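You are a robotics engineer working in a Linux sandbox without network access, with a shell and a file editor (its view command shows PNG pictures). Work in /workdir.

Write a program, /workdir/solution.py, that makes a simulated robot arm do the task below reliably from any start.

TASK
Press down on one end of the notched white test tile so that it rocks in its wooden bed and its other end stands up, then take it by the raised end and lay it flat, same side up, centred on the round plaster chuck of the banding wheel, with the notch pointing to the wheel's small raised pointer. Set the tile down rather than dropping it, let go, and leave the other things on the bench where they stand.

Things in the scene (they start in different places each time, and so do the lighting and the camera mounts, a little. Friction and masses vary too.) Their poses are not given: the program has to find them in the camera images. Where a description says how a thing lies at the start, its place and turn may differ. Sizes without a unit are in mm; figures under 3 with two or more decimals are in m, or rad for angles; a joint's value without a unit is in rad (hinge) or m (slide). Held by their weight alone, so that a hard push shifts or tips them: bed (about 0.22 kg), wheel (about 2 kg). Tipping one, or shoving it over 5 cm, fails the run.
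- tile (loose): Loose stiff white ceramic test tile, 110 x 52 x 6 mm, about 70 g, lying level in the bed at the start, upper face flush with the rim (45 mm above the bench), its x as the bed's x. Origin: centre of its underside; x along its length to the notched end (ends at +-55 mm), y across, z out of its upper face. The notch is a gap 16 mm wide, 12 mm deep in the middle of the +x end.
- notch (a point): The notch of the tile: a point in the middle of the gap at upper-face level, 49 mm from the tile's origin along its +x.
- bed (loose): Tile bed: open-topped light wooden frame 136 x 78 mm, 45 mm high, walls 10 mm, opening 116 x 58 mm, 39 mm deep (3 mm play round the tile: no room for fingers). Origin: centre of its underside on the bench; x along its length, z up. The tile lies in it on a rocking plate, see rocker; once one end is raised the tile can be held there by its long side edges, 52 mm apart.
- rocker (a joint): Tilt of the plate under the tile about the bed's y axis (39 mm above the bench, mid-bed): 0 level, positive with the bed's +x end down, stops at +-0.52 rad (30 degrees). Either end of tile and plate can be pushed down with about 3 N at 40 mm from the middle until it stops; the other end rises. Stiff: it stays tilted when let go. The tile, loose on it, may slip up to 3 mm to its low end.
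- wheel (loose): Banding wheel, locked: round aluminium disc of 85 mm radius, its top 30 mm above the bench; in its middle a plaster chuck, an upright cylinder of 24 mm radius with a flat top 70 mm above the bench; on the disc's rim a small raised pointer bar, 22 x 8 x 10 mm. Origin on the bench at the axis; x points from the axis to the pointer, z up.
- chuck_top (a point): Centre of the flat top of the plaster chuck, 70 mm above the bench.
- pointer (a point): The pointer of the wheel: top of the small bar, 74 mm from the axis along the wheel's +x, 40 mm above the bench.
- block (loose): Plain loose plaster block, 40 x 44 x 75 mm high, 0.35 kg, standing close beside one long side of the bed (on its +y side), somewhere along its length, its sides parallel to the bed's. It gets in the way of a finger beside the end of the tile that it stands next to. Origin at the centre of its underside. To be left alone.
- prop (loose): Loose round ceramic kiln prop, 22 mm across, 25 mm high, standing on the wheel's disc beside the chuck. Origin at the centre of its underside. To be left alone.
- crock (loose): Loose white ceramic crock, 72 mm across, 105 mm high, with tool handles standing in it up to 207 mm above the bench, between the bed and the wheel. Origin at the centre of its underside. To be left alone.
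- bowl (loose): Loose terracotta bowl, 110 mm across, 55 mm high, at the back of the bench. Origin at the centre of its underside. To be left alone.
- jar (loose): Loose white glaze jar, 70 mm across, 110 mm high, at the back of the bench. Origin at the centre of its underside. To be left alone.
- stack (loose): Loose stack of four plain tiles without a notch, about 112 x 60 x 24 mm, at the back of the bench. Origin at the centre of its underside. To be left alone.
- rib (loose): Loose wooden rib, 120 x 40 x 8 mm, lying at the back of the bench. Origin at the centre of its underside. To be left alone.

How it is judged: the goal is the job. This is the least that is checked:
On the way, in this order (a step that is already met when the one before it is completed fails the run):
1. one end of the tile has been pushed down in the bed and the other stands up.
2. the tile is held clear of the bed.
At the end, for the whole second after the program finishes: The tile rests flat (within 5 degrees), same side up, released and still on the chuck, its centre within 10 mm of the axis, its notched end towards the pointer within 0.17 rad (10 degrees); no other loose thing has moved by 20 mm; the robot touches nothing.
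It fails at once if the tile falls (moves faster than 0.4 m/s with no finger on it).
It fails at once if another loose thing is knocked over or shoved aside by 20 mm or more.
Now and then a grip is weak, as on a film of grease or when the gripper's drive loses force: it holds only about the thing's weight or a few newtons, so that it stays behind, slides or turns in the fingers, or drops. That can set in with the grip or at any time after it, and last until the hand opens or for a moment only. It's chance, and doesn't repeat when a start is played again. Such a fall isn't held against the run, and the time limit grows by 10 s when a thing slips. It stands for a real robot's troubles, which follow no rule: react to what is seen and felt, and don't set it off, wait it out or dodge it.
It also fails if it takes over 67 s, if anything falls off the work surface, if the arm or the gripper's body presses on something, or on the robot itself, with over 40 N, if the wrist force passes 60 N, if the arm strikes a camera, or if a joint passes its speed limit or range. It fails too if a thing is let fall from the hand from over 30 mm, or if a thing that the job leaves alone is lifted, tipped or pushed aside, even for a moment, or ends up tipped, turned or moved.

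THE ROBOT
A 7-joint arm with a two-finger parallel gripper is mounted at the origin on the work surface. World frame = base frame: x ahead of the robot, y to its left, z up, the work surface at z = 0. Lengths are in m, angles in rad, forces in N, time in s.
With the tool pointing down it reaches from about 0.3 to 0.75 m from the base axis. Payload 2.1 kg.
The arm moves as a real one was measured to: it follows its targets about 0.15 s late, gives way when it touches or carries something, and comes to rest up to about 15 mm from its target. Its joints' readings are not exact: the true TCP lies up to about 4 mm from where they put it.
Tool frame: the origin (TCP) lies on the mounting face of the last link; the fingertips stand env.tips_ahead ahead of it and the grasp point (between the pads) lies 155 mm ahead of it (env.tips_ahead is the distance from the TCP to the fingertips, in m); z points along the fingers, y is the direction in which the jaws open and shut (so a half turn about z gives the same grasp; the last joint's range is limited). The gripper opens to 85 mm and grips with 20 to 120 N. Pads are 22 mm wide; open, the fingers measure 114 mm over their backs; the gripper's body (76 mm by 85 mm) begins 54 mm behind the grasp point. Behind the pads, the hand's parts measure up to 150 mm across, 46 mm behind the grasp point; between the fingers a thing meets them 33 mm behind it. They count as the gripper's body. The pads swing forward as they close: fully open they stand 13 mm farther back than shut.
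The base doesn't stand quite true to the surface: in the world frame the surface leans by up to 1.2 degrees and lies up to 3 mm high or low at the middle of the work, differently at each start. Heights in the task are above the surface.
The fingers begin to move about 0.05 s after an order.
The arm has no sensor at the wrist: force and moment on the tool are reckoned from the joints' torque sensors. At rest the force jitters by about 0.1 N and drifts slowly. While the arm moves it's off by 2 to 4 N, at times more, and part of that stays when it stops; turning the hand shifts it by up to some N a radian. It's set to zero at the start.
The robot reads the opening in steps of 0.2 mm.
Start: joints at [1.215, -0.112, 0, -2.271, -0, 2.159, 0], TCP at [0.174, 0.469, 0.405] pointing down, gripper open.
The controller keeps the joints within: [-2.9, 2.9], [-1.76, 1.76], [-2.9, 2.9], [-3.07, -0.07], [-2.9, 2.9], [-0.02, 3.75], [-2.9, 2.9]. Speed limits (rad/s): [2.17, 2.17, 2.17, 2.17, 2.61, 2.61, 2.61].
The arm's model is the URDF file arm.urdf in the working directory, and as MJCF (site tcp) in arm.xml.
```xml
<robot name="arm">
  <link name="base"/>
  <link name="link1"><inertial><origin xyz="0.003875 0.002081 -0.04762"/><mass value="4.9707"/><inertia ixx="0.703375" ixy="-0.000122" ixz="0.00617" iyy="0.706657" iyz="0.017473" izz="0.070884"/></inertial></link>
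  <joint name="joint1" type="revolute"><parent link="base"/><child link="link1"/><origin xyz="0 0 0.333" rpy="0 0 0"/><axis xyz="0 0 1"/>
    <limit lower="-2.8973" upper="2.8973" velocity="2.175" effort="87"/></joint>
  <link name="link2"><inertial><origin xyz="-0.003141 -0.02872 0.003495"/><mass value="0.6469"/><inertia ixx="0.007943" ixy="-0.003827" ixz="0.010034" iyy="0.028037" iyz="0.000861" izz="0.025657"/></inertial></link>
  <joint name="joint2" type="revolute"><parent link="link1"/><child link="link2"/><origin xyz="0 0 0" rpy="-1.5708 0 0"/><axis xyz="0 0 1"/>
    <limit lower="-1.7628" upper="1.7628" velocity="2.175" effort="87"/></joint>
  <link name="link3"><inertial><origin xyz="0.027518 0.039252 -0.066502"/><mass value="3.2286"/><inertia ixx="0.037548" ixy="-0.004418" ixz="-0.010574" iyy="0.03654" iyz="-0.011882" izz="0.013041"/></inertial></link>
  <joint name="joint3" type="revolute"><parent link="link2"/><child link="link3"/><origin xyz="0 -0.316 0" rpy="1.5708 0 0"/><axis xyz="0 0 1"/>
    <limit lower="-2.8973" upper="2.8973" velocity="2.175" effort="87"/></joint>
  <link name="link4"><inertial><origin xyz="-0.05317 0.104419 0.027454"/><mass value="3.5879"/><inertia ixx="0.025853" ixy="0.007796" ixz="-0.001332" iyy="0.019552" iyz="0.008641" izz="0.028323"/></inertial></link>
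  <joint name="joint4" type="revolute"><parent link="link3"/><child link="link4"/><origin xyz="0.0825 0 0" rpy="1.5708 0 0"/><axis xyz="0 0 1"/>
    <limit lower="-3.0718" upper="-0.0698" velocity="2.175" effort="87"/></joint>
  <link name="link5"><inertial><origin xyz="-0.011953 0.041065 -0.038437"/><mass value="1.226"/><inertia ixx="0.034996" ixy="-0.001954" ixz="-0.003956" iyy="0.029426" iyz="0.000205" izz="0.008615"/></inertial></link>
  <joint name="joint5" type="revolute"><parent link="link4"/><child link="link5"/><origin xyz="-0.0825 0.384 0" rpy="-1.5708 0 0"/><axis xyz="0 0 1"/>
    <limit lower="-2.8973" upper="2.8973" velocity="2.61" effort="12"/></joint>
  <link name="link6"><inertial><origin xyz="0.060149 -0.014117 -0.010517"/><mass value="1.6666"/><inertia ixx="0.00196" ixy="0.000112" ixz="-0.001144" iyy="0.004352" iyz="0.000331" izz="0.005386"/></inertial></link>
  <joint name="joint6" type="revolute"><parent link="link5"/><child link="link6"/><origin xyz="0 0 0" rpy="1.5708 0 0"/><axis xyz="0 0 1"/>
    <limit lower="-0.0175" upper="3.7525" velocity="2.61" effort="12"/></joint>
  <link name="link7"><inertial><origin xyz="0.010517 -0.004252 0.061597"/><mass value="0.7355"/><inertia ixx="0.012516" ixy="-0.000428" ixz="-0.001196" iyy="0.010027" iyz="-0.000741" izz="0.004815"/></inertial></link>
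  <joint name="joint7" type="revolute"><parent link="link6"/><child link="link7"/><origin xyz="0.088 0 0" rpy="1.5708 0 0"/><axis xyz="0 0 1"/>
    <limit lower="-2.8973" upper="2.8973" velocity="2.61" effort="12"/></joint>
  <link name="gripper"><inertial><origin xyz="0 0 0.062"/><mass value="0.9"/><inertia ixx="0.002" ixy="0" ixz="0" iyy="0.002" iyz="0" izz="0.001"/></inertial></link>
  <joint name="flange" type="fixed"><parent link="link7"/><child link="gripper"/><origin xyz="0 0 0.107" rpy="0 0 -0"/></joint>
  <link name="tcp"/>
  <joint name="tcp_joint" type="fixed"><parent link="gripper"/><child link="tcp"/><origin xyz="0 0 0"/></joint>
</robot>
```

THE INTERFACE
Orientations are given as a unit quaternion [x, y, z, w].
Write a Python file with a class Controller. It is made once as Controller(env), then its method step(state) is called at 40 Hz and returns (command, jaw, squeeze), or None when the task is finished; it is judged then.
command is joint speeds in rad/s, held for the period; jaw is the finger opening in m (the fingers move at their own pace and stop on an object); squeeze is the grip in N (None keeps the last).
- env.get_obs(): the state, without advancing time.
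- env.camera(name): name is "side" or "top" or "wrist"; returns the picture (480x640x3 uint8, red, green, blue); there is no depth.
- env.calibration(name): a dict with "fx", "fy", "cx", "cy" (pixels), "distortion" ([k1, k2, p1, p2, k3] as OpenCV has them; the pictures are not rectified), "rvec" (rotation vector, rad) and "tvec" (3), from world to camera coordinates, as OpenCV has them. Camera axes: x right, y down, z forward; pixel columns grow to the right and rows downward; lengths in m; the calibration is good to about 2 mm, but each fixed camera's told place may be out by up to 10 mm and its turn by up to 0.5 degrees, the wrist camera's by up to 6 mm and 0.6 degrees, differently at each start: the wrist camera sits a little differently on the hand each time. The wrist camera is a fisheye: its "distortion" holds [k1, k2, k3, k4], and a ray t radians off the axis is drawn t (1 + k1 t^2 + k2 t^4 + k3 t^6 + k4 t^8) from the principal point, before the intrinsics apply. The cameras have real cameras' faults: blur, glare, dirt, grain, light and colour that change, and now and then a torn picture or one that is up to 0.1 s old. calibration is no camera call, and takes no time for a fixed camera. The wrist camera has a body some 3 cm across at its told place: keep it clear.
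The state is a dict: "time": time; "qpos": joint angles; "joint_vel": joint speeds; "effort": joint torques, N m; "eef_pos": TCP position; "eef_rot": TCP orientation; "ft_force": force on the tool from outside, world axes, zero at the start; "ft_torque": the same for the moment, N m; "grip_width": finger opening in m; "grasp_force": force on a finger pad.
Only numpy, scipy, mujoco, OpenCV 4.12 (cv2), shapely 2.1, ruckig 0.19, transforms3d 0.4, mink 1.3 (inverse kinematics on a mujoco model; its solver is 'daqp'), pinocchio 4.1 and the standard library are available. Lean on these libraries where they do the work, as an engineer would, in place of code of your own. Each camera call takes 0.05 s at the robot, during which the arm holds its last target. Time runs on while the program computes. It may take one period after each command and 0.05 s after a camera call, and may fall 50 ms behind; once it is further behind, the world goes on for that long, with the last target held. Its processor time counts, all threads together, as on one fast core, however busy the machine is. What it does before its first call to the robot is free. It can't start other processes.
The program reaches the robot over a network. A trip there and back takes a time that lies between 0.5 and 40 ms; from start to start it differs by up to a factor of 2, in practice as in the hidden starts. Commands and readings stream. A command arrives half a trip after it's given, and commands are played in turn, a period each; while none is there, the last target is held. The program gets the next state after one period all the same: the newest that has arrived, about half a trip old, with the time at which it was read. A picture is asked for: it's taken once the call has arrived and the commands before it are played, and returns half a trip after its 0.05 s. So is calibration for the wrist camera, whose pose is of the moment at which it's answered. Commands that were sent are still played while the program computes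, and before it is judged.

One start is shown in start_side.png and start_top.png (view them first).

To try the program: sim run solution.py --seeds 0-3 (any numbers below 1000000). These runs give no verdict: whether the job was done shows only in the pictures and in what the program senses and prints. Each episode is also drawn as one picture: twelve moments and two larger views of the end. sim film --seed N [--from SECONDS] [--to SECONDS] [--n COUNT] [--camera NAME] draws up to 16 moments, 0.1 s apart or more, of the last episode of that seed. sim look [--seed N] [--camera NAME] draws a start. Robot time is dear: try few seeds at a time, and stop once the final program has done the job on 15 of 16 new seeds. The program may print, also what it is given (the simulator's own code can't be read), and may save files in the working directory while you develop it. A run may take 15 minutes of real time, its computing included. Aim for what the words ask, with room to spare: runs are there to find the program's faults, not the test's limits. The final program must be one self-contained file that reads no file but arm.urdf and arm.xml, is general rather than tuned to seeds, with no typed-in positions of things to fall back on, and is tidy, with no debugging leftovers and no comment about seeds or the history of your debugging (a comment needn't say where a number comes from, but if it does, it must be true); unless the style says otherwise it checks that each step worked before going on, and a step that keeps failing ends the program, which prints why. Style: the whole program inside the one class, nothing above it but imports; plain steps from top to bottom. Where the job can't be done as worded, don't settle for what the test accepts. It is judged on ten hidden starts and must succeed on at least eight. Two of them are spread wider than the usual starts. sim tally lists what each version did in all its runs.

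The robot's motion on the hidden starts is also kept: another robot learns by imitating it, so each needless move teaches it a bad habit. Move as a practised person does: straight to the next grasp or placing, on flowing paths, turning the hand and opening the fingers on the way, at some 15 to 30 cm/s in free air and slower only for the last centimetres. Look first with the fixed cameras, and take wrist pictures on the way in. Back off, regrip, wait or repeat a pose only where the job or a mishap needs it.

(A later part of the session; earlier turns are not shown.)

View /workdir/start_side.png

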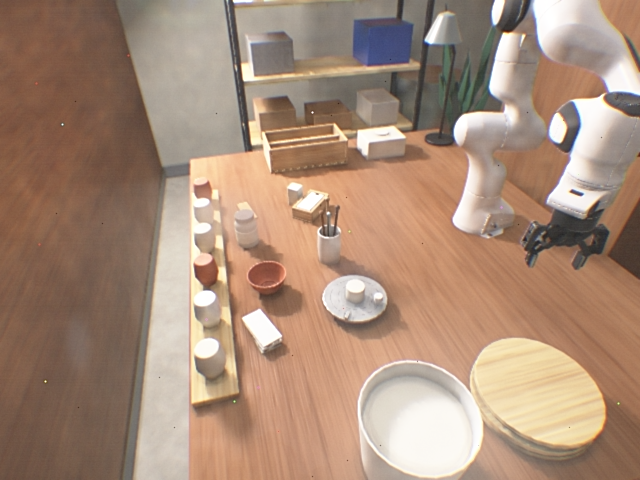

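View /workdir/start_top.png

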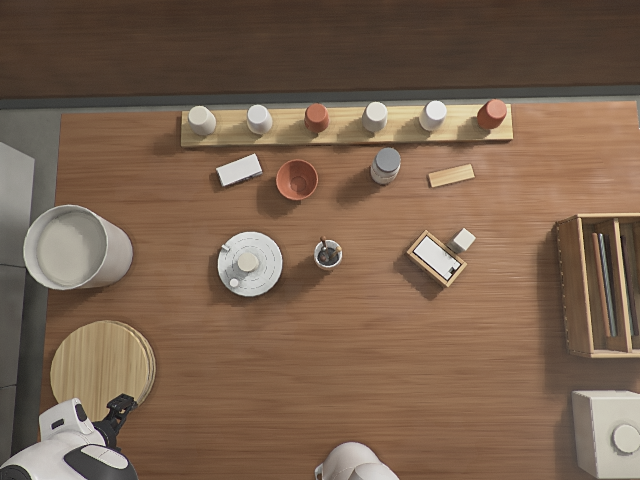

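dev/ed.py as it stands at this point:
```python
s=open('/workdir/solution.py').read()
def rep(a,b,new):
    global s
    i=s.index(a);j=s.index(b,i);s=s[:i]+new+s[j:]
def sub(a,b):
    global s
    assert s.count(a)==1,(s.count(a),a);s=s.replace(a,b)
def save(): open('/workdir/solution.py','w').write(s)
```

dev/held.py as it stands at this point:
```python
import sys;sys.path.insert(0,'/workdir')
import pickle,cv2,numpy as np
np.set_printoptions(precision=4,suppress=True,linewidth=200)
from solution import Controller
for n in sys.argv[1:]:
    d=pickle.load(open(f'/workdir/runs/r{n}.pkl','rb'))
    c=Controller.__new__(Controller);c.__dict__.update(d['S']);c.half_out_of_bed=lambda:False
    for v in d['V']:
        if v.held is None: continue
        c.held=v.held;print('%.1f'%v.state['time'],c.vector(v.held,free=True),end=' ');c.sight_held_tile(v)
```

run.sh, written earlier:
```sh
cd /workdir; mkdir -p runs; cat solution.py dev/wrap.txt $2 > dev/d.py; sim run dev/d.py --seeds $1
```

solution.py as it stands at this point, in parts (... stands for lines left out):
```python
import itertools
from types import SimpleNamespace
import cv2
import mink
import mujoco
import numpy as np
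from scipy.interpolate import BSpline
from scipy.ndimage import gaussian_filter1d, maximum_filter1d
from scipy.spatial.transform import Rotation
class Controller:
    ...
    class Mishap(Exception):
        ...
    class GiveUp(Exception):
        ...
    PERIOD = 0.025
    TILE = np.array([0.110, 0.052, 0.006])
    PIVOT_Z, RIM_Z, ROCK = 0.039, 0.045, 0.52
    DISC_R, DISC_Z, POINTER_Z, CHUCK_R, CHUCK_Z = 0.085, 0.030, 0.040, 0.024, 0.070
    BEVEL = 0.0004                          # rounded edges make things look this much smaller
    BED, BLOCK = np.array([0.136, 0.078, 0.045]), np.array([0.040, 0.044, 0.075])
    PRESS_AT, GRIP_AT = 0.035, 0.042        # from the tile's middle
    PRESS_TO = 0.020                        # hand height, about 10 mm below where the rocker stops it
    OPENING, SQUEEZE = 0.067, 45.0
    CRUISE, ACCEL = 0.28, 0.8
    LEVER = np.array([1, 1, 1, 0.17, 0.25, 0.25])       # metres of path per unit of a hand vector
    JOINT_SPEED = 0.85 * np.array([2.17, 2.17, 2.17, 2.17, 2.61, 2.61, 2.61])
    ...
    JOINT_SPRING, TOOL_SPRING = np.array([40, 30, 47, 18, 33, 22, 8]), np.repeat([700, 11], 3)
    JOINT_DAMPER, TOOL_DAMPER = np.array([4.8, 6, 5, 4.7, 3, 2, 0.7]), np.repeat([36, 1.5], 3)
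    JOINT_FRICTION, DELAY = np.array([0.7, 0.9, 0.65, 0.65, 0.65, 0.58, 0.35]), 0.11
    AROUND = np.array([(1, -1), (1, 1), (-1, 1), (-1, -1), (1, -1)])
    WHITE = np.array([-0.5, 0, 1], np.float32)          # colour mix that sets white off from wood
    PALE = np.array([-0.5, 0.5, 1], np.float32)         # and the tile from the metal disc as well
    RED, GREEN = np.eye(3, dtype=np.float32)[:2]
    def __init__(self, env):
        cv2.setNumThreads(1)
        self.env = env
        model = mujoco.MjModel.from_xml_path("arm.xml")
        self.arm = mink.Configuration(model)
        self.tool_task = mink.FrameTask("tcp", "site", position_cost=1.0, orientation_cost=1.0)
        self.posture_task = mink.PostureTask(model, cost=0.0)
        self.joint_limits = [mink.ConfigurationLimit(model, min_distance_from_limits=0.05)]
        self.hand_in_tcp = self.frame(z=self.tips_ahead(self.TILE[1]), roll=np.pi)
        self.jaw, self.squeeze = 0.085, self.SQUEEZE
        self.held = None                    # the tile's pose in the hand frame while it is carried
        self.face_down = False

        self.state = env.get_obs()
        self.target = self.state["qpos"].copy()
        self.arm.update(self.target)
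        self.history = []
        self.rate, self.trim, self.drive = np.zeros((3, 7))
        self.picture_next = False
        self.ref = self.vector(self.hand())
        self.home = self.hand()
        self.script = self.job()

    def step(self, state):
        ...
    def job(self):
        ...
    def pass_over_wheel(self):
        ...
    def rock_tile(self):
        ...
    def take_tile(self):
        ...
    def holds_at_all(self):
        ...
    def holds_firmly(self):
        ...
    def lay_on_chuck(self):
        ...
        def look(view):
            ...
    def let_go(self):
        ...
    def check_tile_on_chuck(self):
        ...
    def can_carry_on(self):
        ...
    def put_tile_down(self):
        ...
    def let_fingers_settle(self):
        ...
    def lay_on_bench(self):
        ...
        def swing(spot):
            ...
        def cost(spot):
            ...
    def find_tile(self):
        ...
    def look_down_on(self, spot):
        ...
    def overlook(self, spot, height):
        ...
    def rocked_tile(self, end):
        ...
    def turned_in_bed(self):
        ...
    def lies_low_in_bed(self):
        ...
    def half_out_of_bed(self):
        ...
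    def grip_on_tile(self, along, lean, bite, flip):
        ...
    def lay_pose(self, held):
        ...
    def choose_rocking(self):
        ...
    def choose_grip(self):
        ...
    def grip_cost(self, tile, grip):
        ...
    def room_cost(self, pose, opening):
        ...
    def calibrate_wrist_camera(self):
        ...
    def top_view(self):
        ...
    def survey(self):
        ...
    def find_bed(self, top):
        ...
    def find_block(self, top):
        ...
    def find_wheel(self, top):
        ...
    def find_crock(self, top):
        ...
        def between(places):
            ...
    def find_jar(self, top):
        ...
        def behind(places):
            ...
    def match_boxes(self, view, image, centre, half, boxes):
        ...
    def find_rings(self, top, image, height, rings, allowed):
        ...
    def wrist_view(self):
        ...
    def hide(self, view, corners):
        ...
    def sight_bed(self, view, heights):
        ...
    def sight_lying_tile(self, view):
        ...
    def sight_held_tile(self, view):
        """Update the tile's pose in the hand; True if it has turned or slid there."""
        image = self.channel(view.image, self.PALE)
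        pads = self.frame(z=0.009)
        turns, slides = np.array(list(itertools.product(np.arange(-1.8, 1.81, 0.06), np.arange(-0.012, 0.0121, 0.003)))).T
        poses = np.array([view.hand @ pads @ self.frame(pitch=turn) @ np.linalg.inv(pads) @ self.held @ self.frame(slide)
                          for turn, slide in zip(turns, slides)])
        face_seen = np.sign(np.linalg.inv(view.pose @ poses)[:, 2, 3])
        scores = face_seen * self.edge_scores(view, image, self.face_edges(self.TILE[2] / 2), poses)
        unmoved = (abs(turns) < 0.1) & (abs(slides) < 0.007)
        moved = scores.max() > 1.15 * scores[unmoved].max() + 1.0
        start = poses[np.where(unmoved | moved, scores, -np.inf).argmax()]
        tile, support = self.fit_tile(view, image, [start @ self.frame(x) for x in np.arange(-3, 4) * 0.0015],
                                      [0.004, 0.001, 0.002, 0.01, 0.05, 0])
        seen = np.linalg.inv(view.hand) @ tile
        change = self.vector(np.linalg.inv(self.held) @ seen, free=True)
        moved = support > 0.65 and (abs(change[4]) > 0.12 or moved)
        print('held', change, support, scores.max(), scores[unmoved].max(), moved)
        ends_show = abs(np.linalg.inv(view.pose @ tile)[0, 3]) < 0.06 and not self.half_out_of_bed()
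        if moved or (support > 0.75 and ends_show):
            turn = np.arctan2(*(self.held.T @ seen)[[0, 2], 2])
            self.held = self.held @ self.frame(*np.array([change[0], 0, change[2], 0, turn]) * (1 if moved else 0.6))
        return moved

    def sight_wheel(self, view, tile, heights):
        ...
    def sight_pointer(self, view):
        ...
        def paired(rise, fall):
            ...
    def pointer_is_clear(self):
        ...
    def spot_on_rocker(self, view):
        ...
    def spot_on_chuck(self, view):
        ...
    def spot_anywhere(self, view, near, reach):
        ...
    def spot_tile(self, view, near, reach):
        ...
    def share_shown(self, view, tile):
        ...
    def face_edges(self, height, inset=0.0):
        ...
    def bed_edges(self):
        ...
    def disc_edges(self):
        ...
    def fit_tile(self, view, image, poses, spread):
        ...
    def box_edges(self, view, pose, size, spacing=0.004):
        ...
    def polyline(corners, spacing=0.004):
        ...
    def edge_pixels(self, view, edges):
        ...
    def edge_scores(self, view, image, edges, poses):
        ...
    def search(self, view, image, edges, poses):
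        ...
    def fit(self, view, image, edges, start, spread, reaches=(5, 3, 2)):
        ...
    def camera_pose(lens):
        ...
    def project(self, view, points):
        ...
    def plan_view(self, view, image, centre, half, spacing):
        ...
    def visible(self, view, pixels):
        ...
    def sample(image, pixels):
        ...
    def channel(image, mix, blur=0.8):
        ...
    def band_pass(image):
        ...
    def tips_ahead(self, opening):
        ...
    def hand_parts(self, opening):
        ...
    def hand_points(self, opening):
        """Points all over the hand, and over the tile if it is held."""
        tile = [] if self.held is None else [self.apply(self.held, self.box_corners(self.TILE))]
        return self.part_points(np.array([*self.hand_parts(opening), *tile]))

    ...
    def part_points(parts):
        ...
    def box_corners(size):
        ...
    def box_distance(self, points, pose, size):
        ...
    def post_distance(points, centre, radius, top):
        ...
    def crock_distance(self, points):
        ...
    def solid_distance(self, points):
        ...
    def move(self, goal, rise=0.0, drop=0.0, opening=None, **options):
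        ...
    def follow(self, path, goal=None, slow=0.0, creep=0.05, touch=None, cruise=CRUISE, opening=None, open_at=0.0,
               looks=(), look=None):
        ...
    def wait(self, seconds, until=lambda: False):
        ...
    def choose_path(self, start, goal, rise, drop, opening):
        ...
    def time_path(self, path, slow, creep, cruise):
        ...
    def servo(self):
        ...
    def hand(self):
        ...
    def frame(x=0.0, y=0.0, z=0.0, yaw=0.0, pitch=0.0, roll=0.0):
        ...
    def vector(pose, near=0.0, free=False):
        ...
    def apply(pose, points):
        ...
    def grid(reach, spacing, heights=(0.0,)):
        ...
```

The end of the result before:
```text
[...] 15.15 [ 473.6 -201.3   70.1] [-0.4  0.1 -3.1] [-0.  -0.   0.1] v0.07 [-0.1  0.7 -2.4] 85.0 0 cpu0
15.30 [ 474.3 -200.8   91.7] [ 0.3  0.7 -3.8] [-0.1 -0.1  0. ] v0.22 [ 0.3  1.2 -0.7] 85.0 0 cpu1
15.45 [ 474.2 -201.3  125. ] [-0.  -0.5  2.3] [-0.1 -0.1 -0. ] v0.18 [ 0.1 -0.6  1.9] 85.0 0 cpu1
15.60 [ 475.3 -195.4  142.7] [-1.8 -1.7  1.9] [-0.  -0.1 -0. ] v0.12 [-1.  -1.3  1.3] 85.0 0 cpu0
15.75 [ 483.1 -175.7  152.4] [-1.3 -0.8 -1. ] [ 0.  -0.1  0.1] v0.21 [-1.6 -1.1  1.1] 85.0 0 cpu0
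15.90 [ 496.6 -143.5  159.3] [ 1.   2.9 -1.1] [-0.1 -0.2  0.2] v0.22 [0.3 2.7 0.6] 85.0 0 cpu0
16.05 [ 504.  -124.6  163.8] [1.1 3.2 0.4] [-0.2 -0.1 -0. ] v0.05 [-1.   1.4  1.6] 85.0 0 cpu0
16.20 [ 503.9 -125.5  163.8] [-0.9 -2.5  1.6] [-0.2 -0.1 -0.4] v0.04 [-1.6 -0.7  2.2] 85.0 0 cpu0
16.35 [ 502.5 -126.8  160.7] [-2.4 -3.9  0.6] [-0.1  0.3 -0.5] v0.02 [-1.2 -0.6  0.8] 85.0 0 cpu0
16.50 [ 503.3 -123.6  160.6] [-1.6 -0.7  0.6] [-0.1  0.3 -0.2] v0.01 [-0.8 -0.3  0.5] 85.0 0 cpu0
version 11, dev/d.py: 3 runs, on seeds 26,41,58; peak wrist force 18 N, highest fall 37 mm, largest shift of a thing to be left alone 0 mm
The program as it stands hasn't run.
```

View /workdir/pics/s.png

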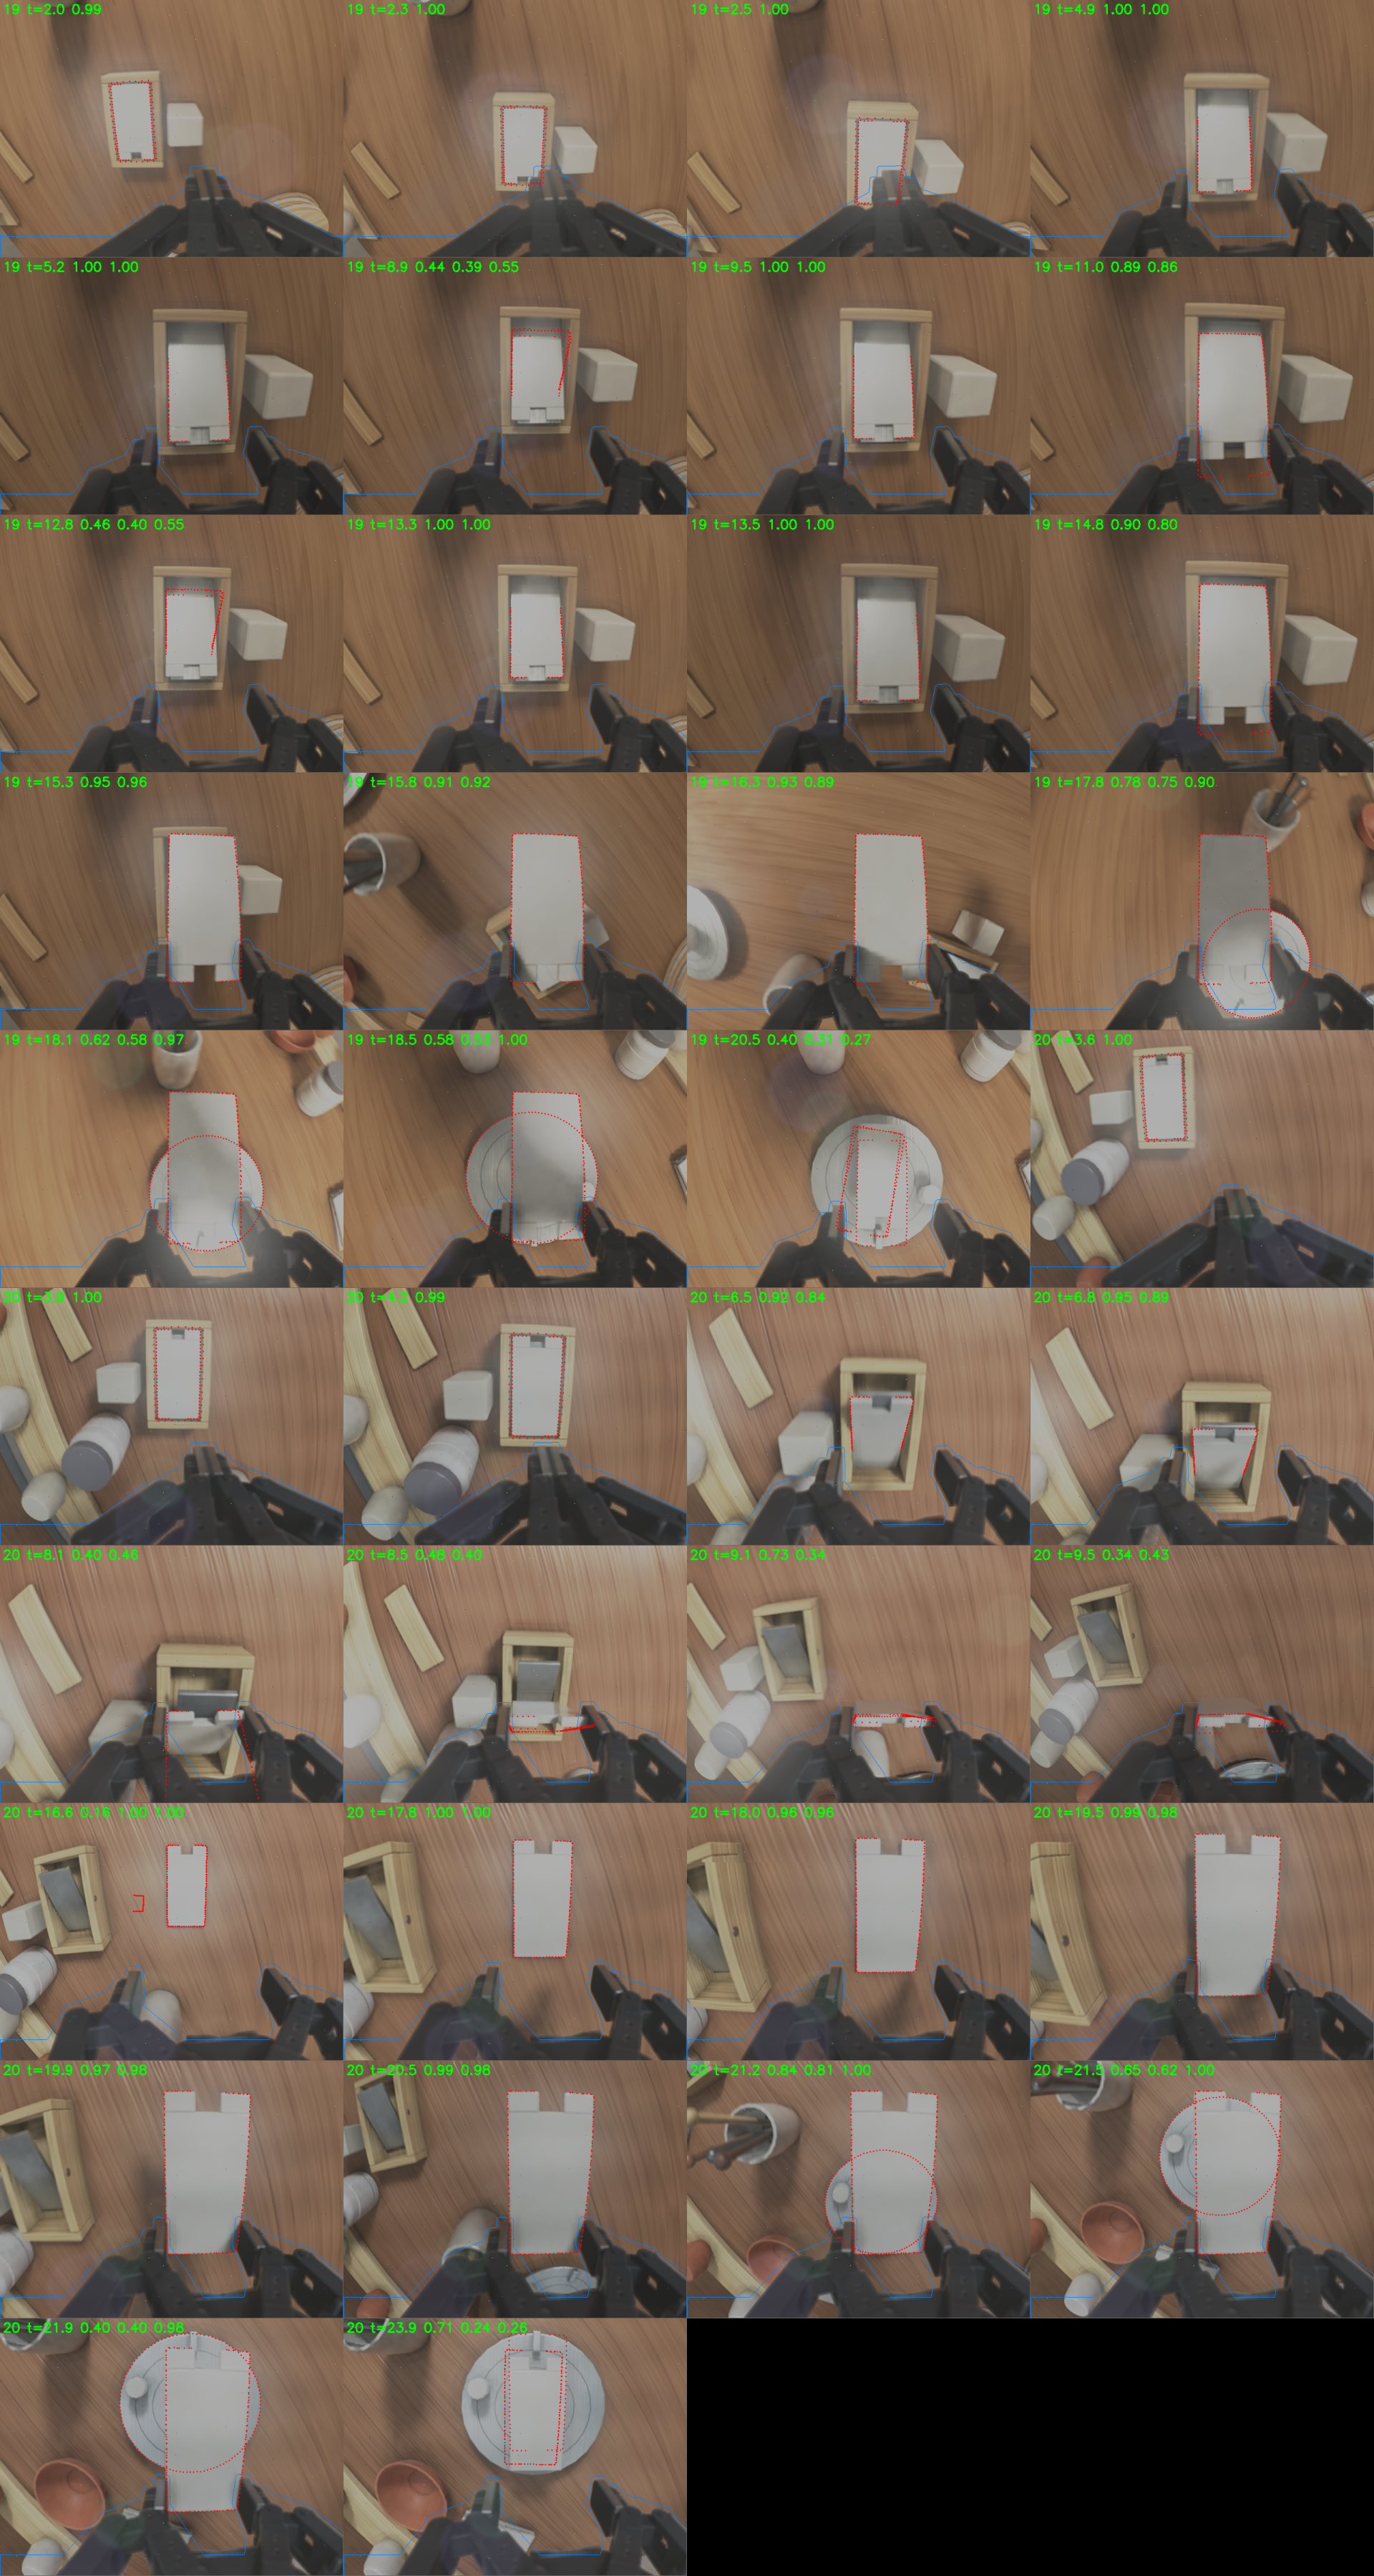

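```bash
cd /workdir && python - <<'E'
import pickle,numpy as np
for n in range(2,22):
    L=pickle.load(open(f'runs/r{n}.pkl','rb'))['L']
    on=False;ev=[]
    for i,l in enumerate(L):
        if l['jaw']>0: on=False
        elif l['grasp_force']>40 and l['grip_width']>.045: on=True
        elif on and l['grasp_force']<36: ev.append(i);on=False
    for i in ev: print(n,'t%.2f z%.0f'%(L[i]['time'],L[i]['hand'][2,3]*1e3),' '.join('%.1f/%.0f'%(l['grip_width']*1e3,l['grasp_force']) for l in L[i-2:i+12]))
E
```

```bash
cd /workdir && sed -n '/def job/,/where the hand has to be/p' solution.py
```

```text
7 t6.20 z58 50.4/47 50.8/40 51.5/15 51.9/5 51.9/4 51.9/3 51.9/2 51.9/0 49.7/0 32.9/0 28.9/0 25.0/0 20.9/0 16.8/0
8 t7.64 z172 50.4/47 50.4/47 51.9/6 51.9/6 51.9/6 51.9/6 51.9/6 51.9/6 51.9/6 50.4/51 50.4/50 50.4/50 50.4/50 50.4/50
9 t9.28 z173 50.6/47 50.6/47 52.9/0 56.5/0 57.7/0 57.9/0 58.1/0 58.1/0 58.1/0 58.1/0 58.1/0 58.1/0 58.1/0 58.1/0
10 t8.15 z169 50.4/47 50.4/47 51.0/30 51.9/7 51.9/3 51.9/3 51.9/2 51.9/2 51.9/2 51.9/2 51.9/2 51.9/2 51.9/2 51.9/2
11 t7.66 z168 50.4/47 50.4/47 51.0/31 51.9/8 51.9/5 51.9/5 51.9/4 51.9/4 51.9/4 51.9/4 51.9/4 51.9/4 51.9/4 51.9/4
12 t9.34 z209 50.4/47 50.4/47 51.2/30 51.9/7 51.9/3 51.9/2 51.9/2 51.9/2 51.9/2 51.9/2 51.9/2 51.9/2 51.9/2 51.9/2
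12 t13.97 z93 50.3/48 50.4/41 51.5/14 51.7/8 51.7/7 51.7/7 51.7/6 51.7/6 51.7/6 51.7/6 51.7/6 51.7/6 51.7/6 51.7/6
15 t8.96 z169 50.4/47 50.4/46 51.2/25 50.3/51 50.3/51 50.3/51 50.3/51 50.3/51 50.3/51 50.3/51 50.3/51 50.3/51 50.3/51 50.3/51
17 t6.27 z54 50.3/47 50.3/47 51.3/16 51.7/10 51.7/6 51.7/6 50.6/33 50.6/32 51.7/7 51.9/2 51.9/2 51.9/2 51.9/2 51.9/2
18 t7.33 z141 50.4/47 50.4/47 52.9/0 56.5/0 57.7/0 57.9/0 58.1/0 58.1/0 58.1/0 58.1/0 58.1/0 58.1/0 58.1/0 58.1/0
19 t6.41 z59 50.4/47 50.4/47 51.0/30 51.9/7 51.9/3 51.9/2 51.9/2 51.9/2 51.9/2 51.9/2 51.9/2 51.9/2 51.9/2 51.9/2
19 t10.58 z56 50.1/47 50.1/47 50.8/26 51.5/12 51.9/5 51.9/5 51.9/5 49.7/46 49.7/47 49.7/47 49.7/47 49.7/47 49.7/47 49.7/47
20 t7.73 z48 50.4/47 50.4/47 51.0/29 51.9/8 51.9/5 51.9/5 51.9/4 51.9/4 51.9/4 51.9/4 51.9/4 51.9/4 51.9/3 51.9/2
21 t7.32 z140 50.4/47 50.4/47 52.9/0 56.3/0 57.7/0 57.9/0 58.1/0 58.1/0 58.1/0 58.1/0 58.1/0 58.1/0 58.1/0 58.1/0
```

```text
    def job(self):
        self.calibrate_wrist_camera()
        self.survey()
        if not self.pointer_is_clear():
            yield from self.pass_over_wheel()
        for _ in range(5):
            try:
                if self.lies_low_in_bed():
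                    yield from self.rock_tile()
                else:
                    self.grip = self.choose_grip()
                yield from self.take_tile()
                if self.face_down:
                    raise self.Mishap("the tile has to be turned over")
                yield from self.lay_on_chuck()
                yield from self.let_go()
                self.check_tile_on_chuck()
                return
            except self.Mishap as what:
                print(f"{self.state['time']:.1f} s: {what}")
            yield from self.put_tile_down()
            yield from self.find_tile()
        raise self.GiveUp("five tries did not get the tile onto the chuck")

    def pass_over_wheel(self):
        """Where glare hides the pointer from the top camera, go by the wheel for a closer look."""
        heights = []
        for shift in (0.04, -0.04):
            over = self.overlook(self.wheel[:2, 3], 0.25) @ self.frame(shift)
            yield from self.move(lambda: over, rise=0.005, drop=0.005)
            self.sight_wheel(self.wrist_view(), self.tile, heights)
            if self.pointer_is_clear():
                return
        print("The pointer shows only faintly; going by the likeliest place.")

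    def rock_tile(self):
        """Press down the end that the block stands by, with shut fingers, until the rocker stops."""
        press, self.grip = self.choose_rocking()
        self.jaw = 0.0
        heights = []
        yield from self.move(lambda: self.bed @ press, drop=0.17, slow=0.038, creep=0.05, touch=9.0,
                             looks=[-0.21, -0.15, -0.10], look=lambda view: self.sight_bed(view, heights))
        if self.hand()[2, 3] - self.bed[2, 3] > self.RIM_Z - 0.006:
            raise self.Mishap("the tile's end did not go down")
        self.tile = self.rocked_tile(np.sign(self.grip[0, 3]))

    def take_tile(self):
        """Straddle the tile's long edges and close on them."""
        bite = self.TILE[2] / 2 - self.grip[2, 3]
        feel = self.frame(z=-0.008 * (bite < 0.004))        # a tile lying flat: feel for what it lies on
        near = self.ref[2] < self.tile[2, 3] + 0.03
        touched = yield from self.move(lambda: feel @ self.tile @ self.grip, rise=0.075 * near, drop=0.055,
                                       slow=0.008 - 2 * feel[2, 3], creep=0.04, touch=5.0, opening=self.OPENING,
                                       looks=[-0.06, -0.03], look=self.sight_lying_tile)
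        if touched:                         # make room for the fingertips, which swing forward as they close
            clear = self.frame(z=0.0035) @ self.hand()
            yield from self.move(lambda: clear)
        for _ in range(2):
            self.jaw = 0.0
            yield from self.wait(0.6, until=lambda: self.state["grasp_force"] > 0.8 * self.SQUEEZE)
            if self.holds_firmly():
                x, _, z, yaw, pitch, _ = self.vector(np.linalg.inv(self.hand()) @ self.tile)
                self.held = self.frame(x, 0, z, np.pi * round(yaw / np.pi), pitch)      # the pads square it up
                self.taken_at = self.hand()
                return
            if self.state["grip_width"] < self.TILE[1] - 0.005:
                break
            self.jaw = self.OPENING
            yield from self.wait(0.3)
        raise self.Mishap("the fingers have no firm hold of the tile")

    def holds_at_all(self):
        return abs(self.state["grip_width"] - self.TILE[1]) < 0.005

    def holds_firmly(self):
        return self.holds_at_all() and self.state["grasp_force"] > 0.3 * self.SQUEEZE

    def lay_on_chuck(self):
        """Carry the tile to the wheel, watching it on the way, and lower it until the chuck bears it."""
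        heights = []

        def look(view):
            if self.sight_held_tile(view):
                raise self.Mishap("the tile has turned in the fingers")
            if np.linalg.norm(view.hand[:2, 3] - self.wheel[:2, 3]) < 0.16:
                self.sight_wheel(view, view.hand @ self.held, heights)

        for _ in range(3):
            to_go = np.linalg.norm(self.ref[:2] - self.wheel[:2, 3])
            try:
                yield from self.move(
                    lambda: self.frame(z=-0.012) @ self.lay_pose(self.held), rise=max(0.165 - self.ref[2], 0), drop=0.14,
                    slow=0.022, creep=0.03, touch=3.5, look=look,
                    looks=[0.03, *np.arange(0.10, to_go - 0.02, 0.14), -0.20, -0.135, -0.08])
                return
            except self.Mishap:
                if not (yield from self.can_carry_on()):
                    raise
        raise self.Mishap("the tile keeps turning in the fingers")

    def let_go(self):
        self.jaw, self.squeeze, self.held = self.OPENING, self.SQUEEZE, None
        yield from self.wait(0.5, until=lambda: self.state["grip_width"] > self.TILE[1] + 0.006)
        clear = self.frame(z=0.07) @ self.frame(*self.ref)
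        yield from self.move(lambda: clear)
        yield from self.wait(self.DELAY)

    def check_tile_on_chuck(self):
        view = self.wrist_view()
        self.sight_wheel(view, self.tile, [])
        tile = self.spot_on_chuck(view)
        if tile is None:
            tile = self.spot_anywhere(view, self.wheel[:2, 3], 0.15)
        if tile is None:
            print("The tile was set down on the chuck, but the last picture is too poor to confirm it.")
            return
        x, y, z, yaw, _, _ = self.vector(np.linalg.inv(self.wheel) @ tile, free=True)
        if np.hypot(x, y) > 0.008 or abs(yaw) > 0.14 or z < self.CHUCK_Z - 0.015:
            raise self.Mishap("the tile does not lie true on the chuck")

    # ------------------------------------------------------------------ after a mishap

    def can_carry_on(self):
        """Whether a tile that has turned in the fingers can still be laid level as it is now held."""
        yield from self.wait(0.15)
        if not self.holds_firmly():
            return False
        self.sight_held_tile(self.wrist_view())
        lay = self.lay_pose(self.held)
        return (not self.half_out_of_bed() and lay[2, 2] > np.cos(0.7) and abs(self.held[0, 3]) < 0.048
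                and self.room_cost(lay, self.OPENING) < 3)

    def put_tile_down(self):
        """Get a badly held tile out of the hand: back where it came from, or else flat on the bench."""
        if self.held is not None:
            yield from self.let_fingers_settle()
            if not self.holds_at_all():
                self.held = None
            elif self.half_out_of_bed() and not self.face_down:
                yield from self.move(lambda: self.taken_at, slow=0.03, creep=0.06, touch=5.0)
            else:
                yield from self.lay_on_bench()
        if self.ref[2] < 0.12:
            yield from self.let_go()

    def let_fingers_settle(self):
        for _ in range(8):
            before = self.state["grip_width"]
            yield from self.wait(0.1)
            if abs(self.state["grip_width"] - before) < 0.001:
                return

    def lay_on_bench(self):
        """Stand a hanging tile's free end on the bench and swing the hand down about it, right side up."""
        ends = self.apply(self.held, np.outer((-1, 1), (self.TILE[0] / 2, 0, 0))) - [0, 0, 0.005]
        free = max(ends, key=np.linalg.norm)
        length = np.linalg.norm(free)
        side = np.sign(free[0] * self.held[2, 2] - free[2] * self.held[0, 2])     # where the free end will point
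        droop = np.arctan2(-free[2], side * free[0])
        if self.face_down and droop > 0.6:
            side, droop = -side, np.pi - droop
        lean = np.clip(droop - 1.0, 0.2, 0.8)

        def swing(spot):
            return [spot @ self.frame(side * length * (0.5 - np.cos(angle)), 0, length * np.sin(angle) - 0.004,
                                      pitch=-side * np.interp(angle, (0.2, 0.9), (0.15, lean)))
                    for angle in np.linspace(np.pi / 2, 0, 60)]

        def cost(spot):
            arc = swing(spot)
            cloud = np.concatenate([self.apply(pose, points) for pose in arc[::29]])
            room = min(self.crock_distance(cloud).min(), self.solid_distance(spot[:3, 3]) - 0.07)
            return np.linalg.norm(spot[:2, 3] - self.ref[:2]) + 20 * max(0.04 - room, 0)

        points = self.hand_points(self.TILE[1])[::3]
        spot = min((self.frame(x, y, self.bed[2, 3], np.clip(self.ref[3], *np.arctan2(y, x) + np.array([-2.3, 2.3])))
                    for x in np.arange(0.33, 0.54, 0.04) for y in np.arange(-0.32, 0.33, 0.04) if np.hypot(x, y) > 0.36), key=cost)
        arc = swing(spot)
        yield from self.move(lambda: arc[0], rise=max(0.21 - self.ref[2], 0.01), drop=0.10, slow=0.012, creep=0.04, touch=4.0)
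        self.squeeze = 20.0                 # lets the tile turn between the pads
        path = np.array([self.vector(pose, self.ref[3], free=True) for pose in arc])
        path += np.outer(np.linspace(1, 0, len(path)), self.ref - path[0])
        yield from self.follow(path, slow=0.025, creep=0.03, touch=8.0, cruise=0.12)
        heading = np.pi * (side * free @ self.held[:3, 0] < 0)
        self.face_down ^= bool(np.cos(heading) * self.held[1, 1] < 0)
        self.tile, self.held = spot @ self.frame(yaw=heading), None

    def find_tile(self):
        """Look for the tile in the bed, where it was last known to be, and then with the top camera."""
        tile, spot = None, self.tile[:2, 3]
        if np.linalg.norm(self.ref[:2] - self.bed[:2, 3]) < 0.08:
            self.jaw = max(self.jaw, self.OPENING)
            yield from self.wait(0.5, until=lambda: self.state["grip_width"] > self.OPENING - 0.005)
            tile = self.spot_on_rocker(self.wrist_view())
        if tile is None:
            tile = yield from self.look_down_on(spot)
        if tile is None:
            yield from self.move(lambda: self.home, rise=0.02, drop=0.02)
            glimpse = self.spot_tile(self.top_view(), spot, 0.35)
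            if glimpse is not None:
                tile = yield from self.look_down_on(glimpse[:2, 3])
        if tile is None:
            raise self.GiveUp("the tile is nowhere to be seen")
        # A falling tile tumbles about the line between the pads, so that line tells which side is up.
        self.face_down ^= bool(tile[:3, 1] @ self.tile[:3, 1] < 0)
        self.tile = tile
        print('found', self.vector(tile), self.face_down)

    def look_down_on(self, spot):
        """The tile as seen from straight above, starting over a spot; or None."""
        self.jaw = 0.085
        for height in (0.16, 0.26, 0.26):
            over = self.overlook(spot, height)
            if height < 0.2 and self.room_cost(over, self.jaw) > 1:
                continue
            yield from self.move(lambda: over, rise=max(0.15 - self.ref[2], 0.005), drop=0.005)
            yield from self.wait(0.25)
            view = self.wrist_view()
            tile = self.spot_tile(view, spot, height)
            if tile is None and height > 0.2:
                return None
            if tile is not None:
                if np.linalg.norm(tile[:2, 3] - view.hand[:2, 3]) < 0.8 * height and self.share_shown(view, tile) > 0.95:
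                    return tile
                spot = tile[:2, 3]
        return tile

    # ------------------------------------------------------------------ where the hand has to be
```

```bash
cd /workdir && python - <<'E'
import sys;sys.path.insert(0,'dev')
from ed import *
sub("                self.taken_at = self.hand()\n","                self.taken_at, self.taken_as = self.hand(), self.held\n")
rep("    def can_carry_on(self):","    def put_tile_down",'''    def can_carry_on(self):
        """Whether the grip is firm again, and the tile can still be laid level as it is now held."""
        yield from self.wait(0.15)
        if not self.holds_firmly():
            return False
        self.sight_held_tile(self.wrist_view())
        if self.half_out_of_bed() and self.held[:3, 0] @ self.taken_as[:3, 0] < np.cos(0.2):
            return False
        lay = self.lay_pose(self.held)
        return lay[2, 2] > np.cos(0.7) and abs(self.held[0, 3]) < 0.048 and self.room_cost(lay, self.OPENING) < 3

''')
sub("""            if not self.holds_at_all():
                self.held = None""","""            if self.state["grip_width"] < 0.003:
                self.held = None""")
sub("""        self.face_down = False

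""","""        self.face_down = self.may_dangle = False

""")
sub("""        points = self.hand_points(self.TILE[1])[::3]
""","""        points = self.hand_points(self.TILE[1])[::3]
        self.may_dangle = True
""")
sub("""        self.squeeze = 20.0                 # lets""","""        self.may_dangle = False
        self.squeeze = 20.0                 # lets""")
sub("""        return self.part_points(np.array([*self.hand_parts(opening), *tile]))""","""        dangling = [self.box_corners((0.04, self.TILE[1], -0.095))] * self.may_dangle
        return self.part_points(np.array([*self.hand_parts(opening), *tile, *dangling]))""")
sub("""        unmoved = (abs(turns) < 0.1) & (abs(slides) < 0.007)
""","""        unmoved = (abs(turns) < 0.1) & (abs(slides) < 0.007)
        scores[~unmoved & (poses[:, 2, 3] > (view.hand @ self.held)[2, 3] + 0.006)] = -np.inf      # it can only sink
""")
sub("""        moved = support > 0.65 and (abs(change[4]) > 0.12 or moved)
""","""        gone = moved and scores[unmoved].max() < 1.2        # seen edge-on, a hanging tile fits poorly
        moved = gone or support > 0.65 and (abs(change[4]) > 0.12 or moved)
""")
save()
E
python dev/held.py 20 18 12 15 | cut -c1-175 | awk '{print}' | grep -n 'True\|^8\.[15]\|^24'
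cat dev/inj.txt > dev/inj2.txt; cat >> dev/inj2.txt <<'E'
    flips=0
    def find_tile(s):
        yield from super().find_tile()
        if s.flips<2: s.flips+=1;s.face_down=True
E
echo "0.05193,1.2,9,0" > dev/mode; sh dev/run.sh 11 dev/inj2.txt | grep -v '^    bed\|ptr\|wheel\|held'; sim tally | tail -2
```

```text
1:8.1 [ 0.0343  0.     -0.0146 -3.1416 -0.5213  0.    ] held [ 0.004   0.0008 -0.0065  0.0004 -0.1575 -0.0001] 0.9333333333333333 3.4389322068956165 0.7434182418020148 True
2:8.5 [ 0.0343  0.     -0.0146 -3.1416 -0.5213  0.    ] held [ 0.0199  0.     -0.01   -0.0001 -0.4319  0.    ] 0.47619047619047616 2.6373395417865955 0.9634429931640625 True
3:9.1 [ 0.0343  0.     -0.0146 -3.1416 -0.5213  0.    ] held [ 0.0125  0.     -0.0195 -0.0001 -0.545   0.0001] 0.7291666666666666 3.9713632492792037 1.386143398284912 True
17:24.0 [0.0419 0.     0.0067 0.     0.0022 0.    ] held [ 0.0047  0.0001  0.0029 -0.0013 -0.058   0.0001] 0.5384615384615384 1.9308577827785327 1.5943462665264423 False
18:24.3 [0.0419 0.     0.0067 0.     0.0022 0.    ] held [ 0.0045 -0.      0.0028 -0.0011 -0.0599  0.0001] 0.6153846153846154 1.911963421365489 1.5462331771850586 False
19:24.7 [-0.0038  0.      0.0461 -3.1416 -1.3964  3.1416] held [-0.001   0.0001 -0.0001 -0.0007 -0.0041 -0.    ] 0.6732673267326733 2.34522705078125 2.34522705078125 False
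30:10.0 [-0.0408 -0.     -0.0051 -3.1416  0.2775  0.    ] held [-0.0114  0.0009 -0.0276  0.002   0.7276  0.0013] 0.9102564102564102 5.9351487159729 2.6568455696105957 True
31:10.3 [-0.0223  0.     -0.0285 -3.1416  1.0051  0.    ] held [ 0.0024  0.0009 -0.0082  0.0006  0.1699  0.0001] 0.8727272727272727 5.841793733484605 3.436285347774111 True
37:24.8 [ 0.0407 -0.     -0.0011 -3.1416 -0.1052  0.    ] held [ 0.      0.0002 -0.0003  0.0008  0.0098 -0.    ] 0.9142857142857143 4.248030798775809 4.248030798775809 False
40:8.1 [-0.0377  0.     -0.0093  0.     -0.391   0.    ] held [-0.0004 -0.0001 -0.0014 -0.0024 -0.0312  0.0001] 0.9152542372881356 4.717915502087823 4.717915502087823 False
seed 11: ran (58.57 s, 2.15 s of it while the program computed)
  peaks (forces smoothed over 0.04 s; joint_speed as a share of its limit): {'wrist_N': 16.11, 'joint_speed': 0.58}
  printed:
    lying [ 0.0028  0.0006  0.0003 -0.0072 -0.0027 -0.    ] 0.9821428571428571
    lying [-0.0006  0.0003  0.0005 -0.0028 -0.0026  0.    ] 1.0
    8.2 s: the grip has given way
    found [ 0.4462  0.1174  0.0012 -2.8283  0.      0.    ] False
    grip 7.602699596088613 [ 0.      0.      0.001  -3.1416  0.      0.    ]
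    lying [ 0.0005 -0.0007 -0.0015  0.0026 -0.0022  0.    ] 1.0
    lying [-0.0001 -0.0001 -0.0005  0.0011 -0.0078  0.    ] 1.0
    18.6 s: the tile has to be turned over
    found [ 0.4782  0.1286  0.0017 -2.823   0.      0.    ] True
    grip 7.600433929128724 [ 0.      0.      0.001  -3.1416  0.      0.    ]
    lying [-0.0002 -0.0007 -0.0017  0.0054 -0.0089  0.    ] 1.0
    lying [-0.0001 -0.0001 -0.0004 -0.0002 -0.0086  0.    ] 1.0
    28.7 s: the tile has to be turned over
    found [ 0.4789  0.129   0.0009 -2.811   0.      0.    ] True
    grip 7.603312085579695 [ 0.      0.      0.001  -3.1416  0.      0.    ]
    lying [-0.0003 -0.0005 -0.0008  0.0036 -0.0064  0.    ] 1.0
    lying [-0.     -0.0002 -0.0006 -0.0001 -0.0058 -0.    ] 1.0
    39.1 s: the tile has to be turned over
    found [ 0.4781  0.1286  0.0013 -2.8099  0.      0.    ] True
    grip 7.600848376351744 [ 0.      0.      0.001  -3.1416  0.      0.    ]
    lying [-0.0002 -0.0007 -0.0016  0.0057 -0.0086 -0.    ] 1.0
    lying [-0.0001 -0.     -0.0003 -0.0005 -0.0076  0.    ] 1.0
    49.4 s: the tile has to be turned over
    found [ 0.4829  0.1161  0.0013 -2.8204  0.      0.    ] True
    Giving up: five tries did not get the tile onto the chuck
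    log 22
seed 11 drawn, picture: /workdir/pics/film_25_11.png
1 run
version 12, dev/d.py: 1 runs, on seeds 11; peak wrist force 16 N, highest fall 1 mm, largest shift of a thing to be left alone 0 mm
The program as it stands hasn't run.
```

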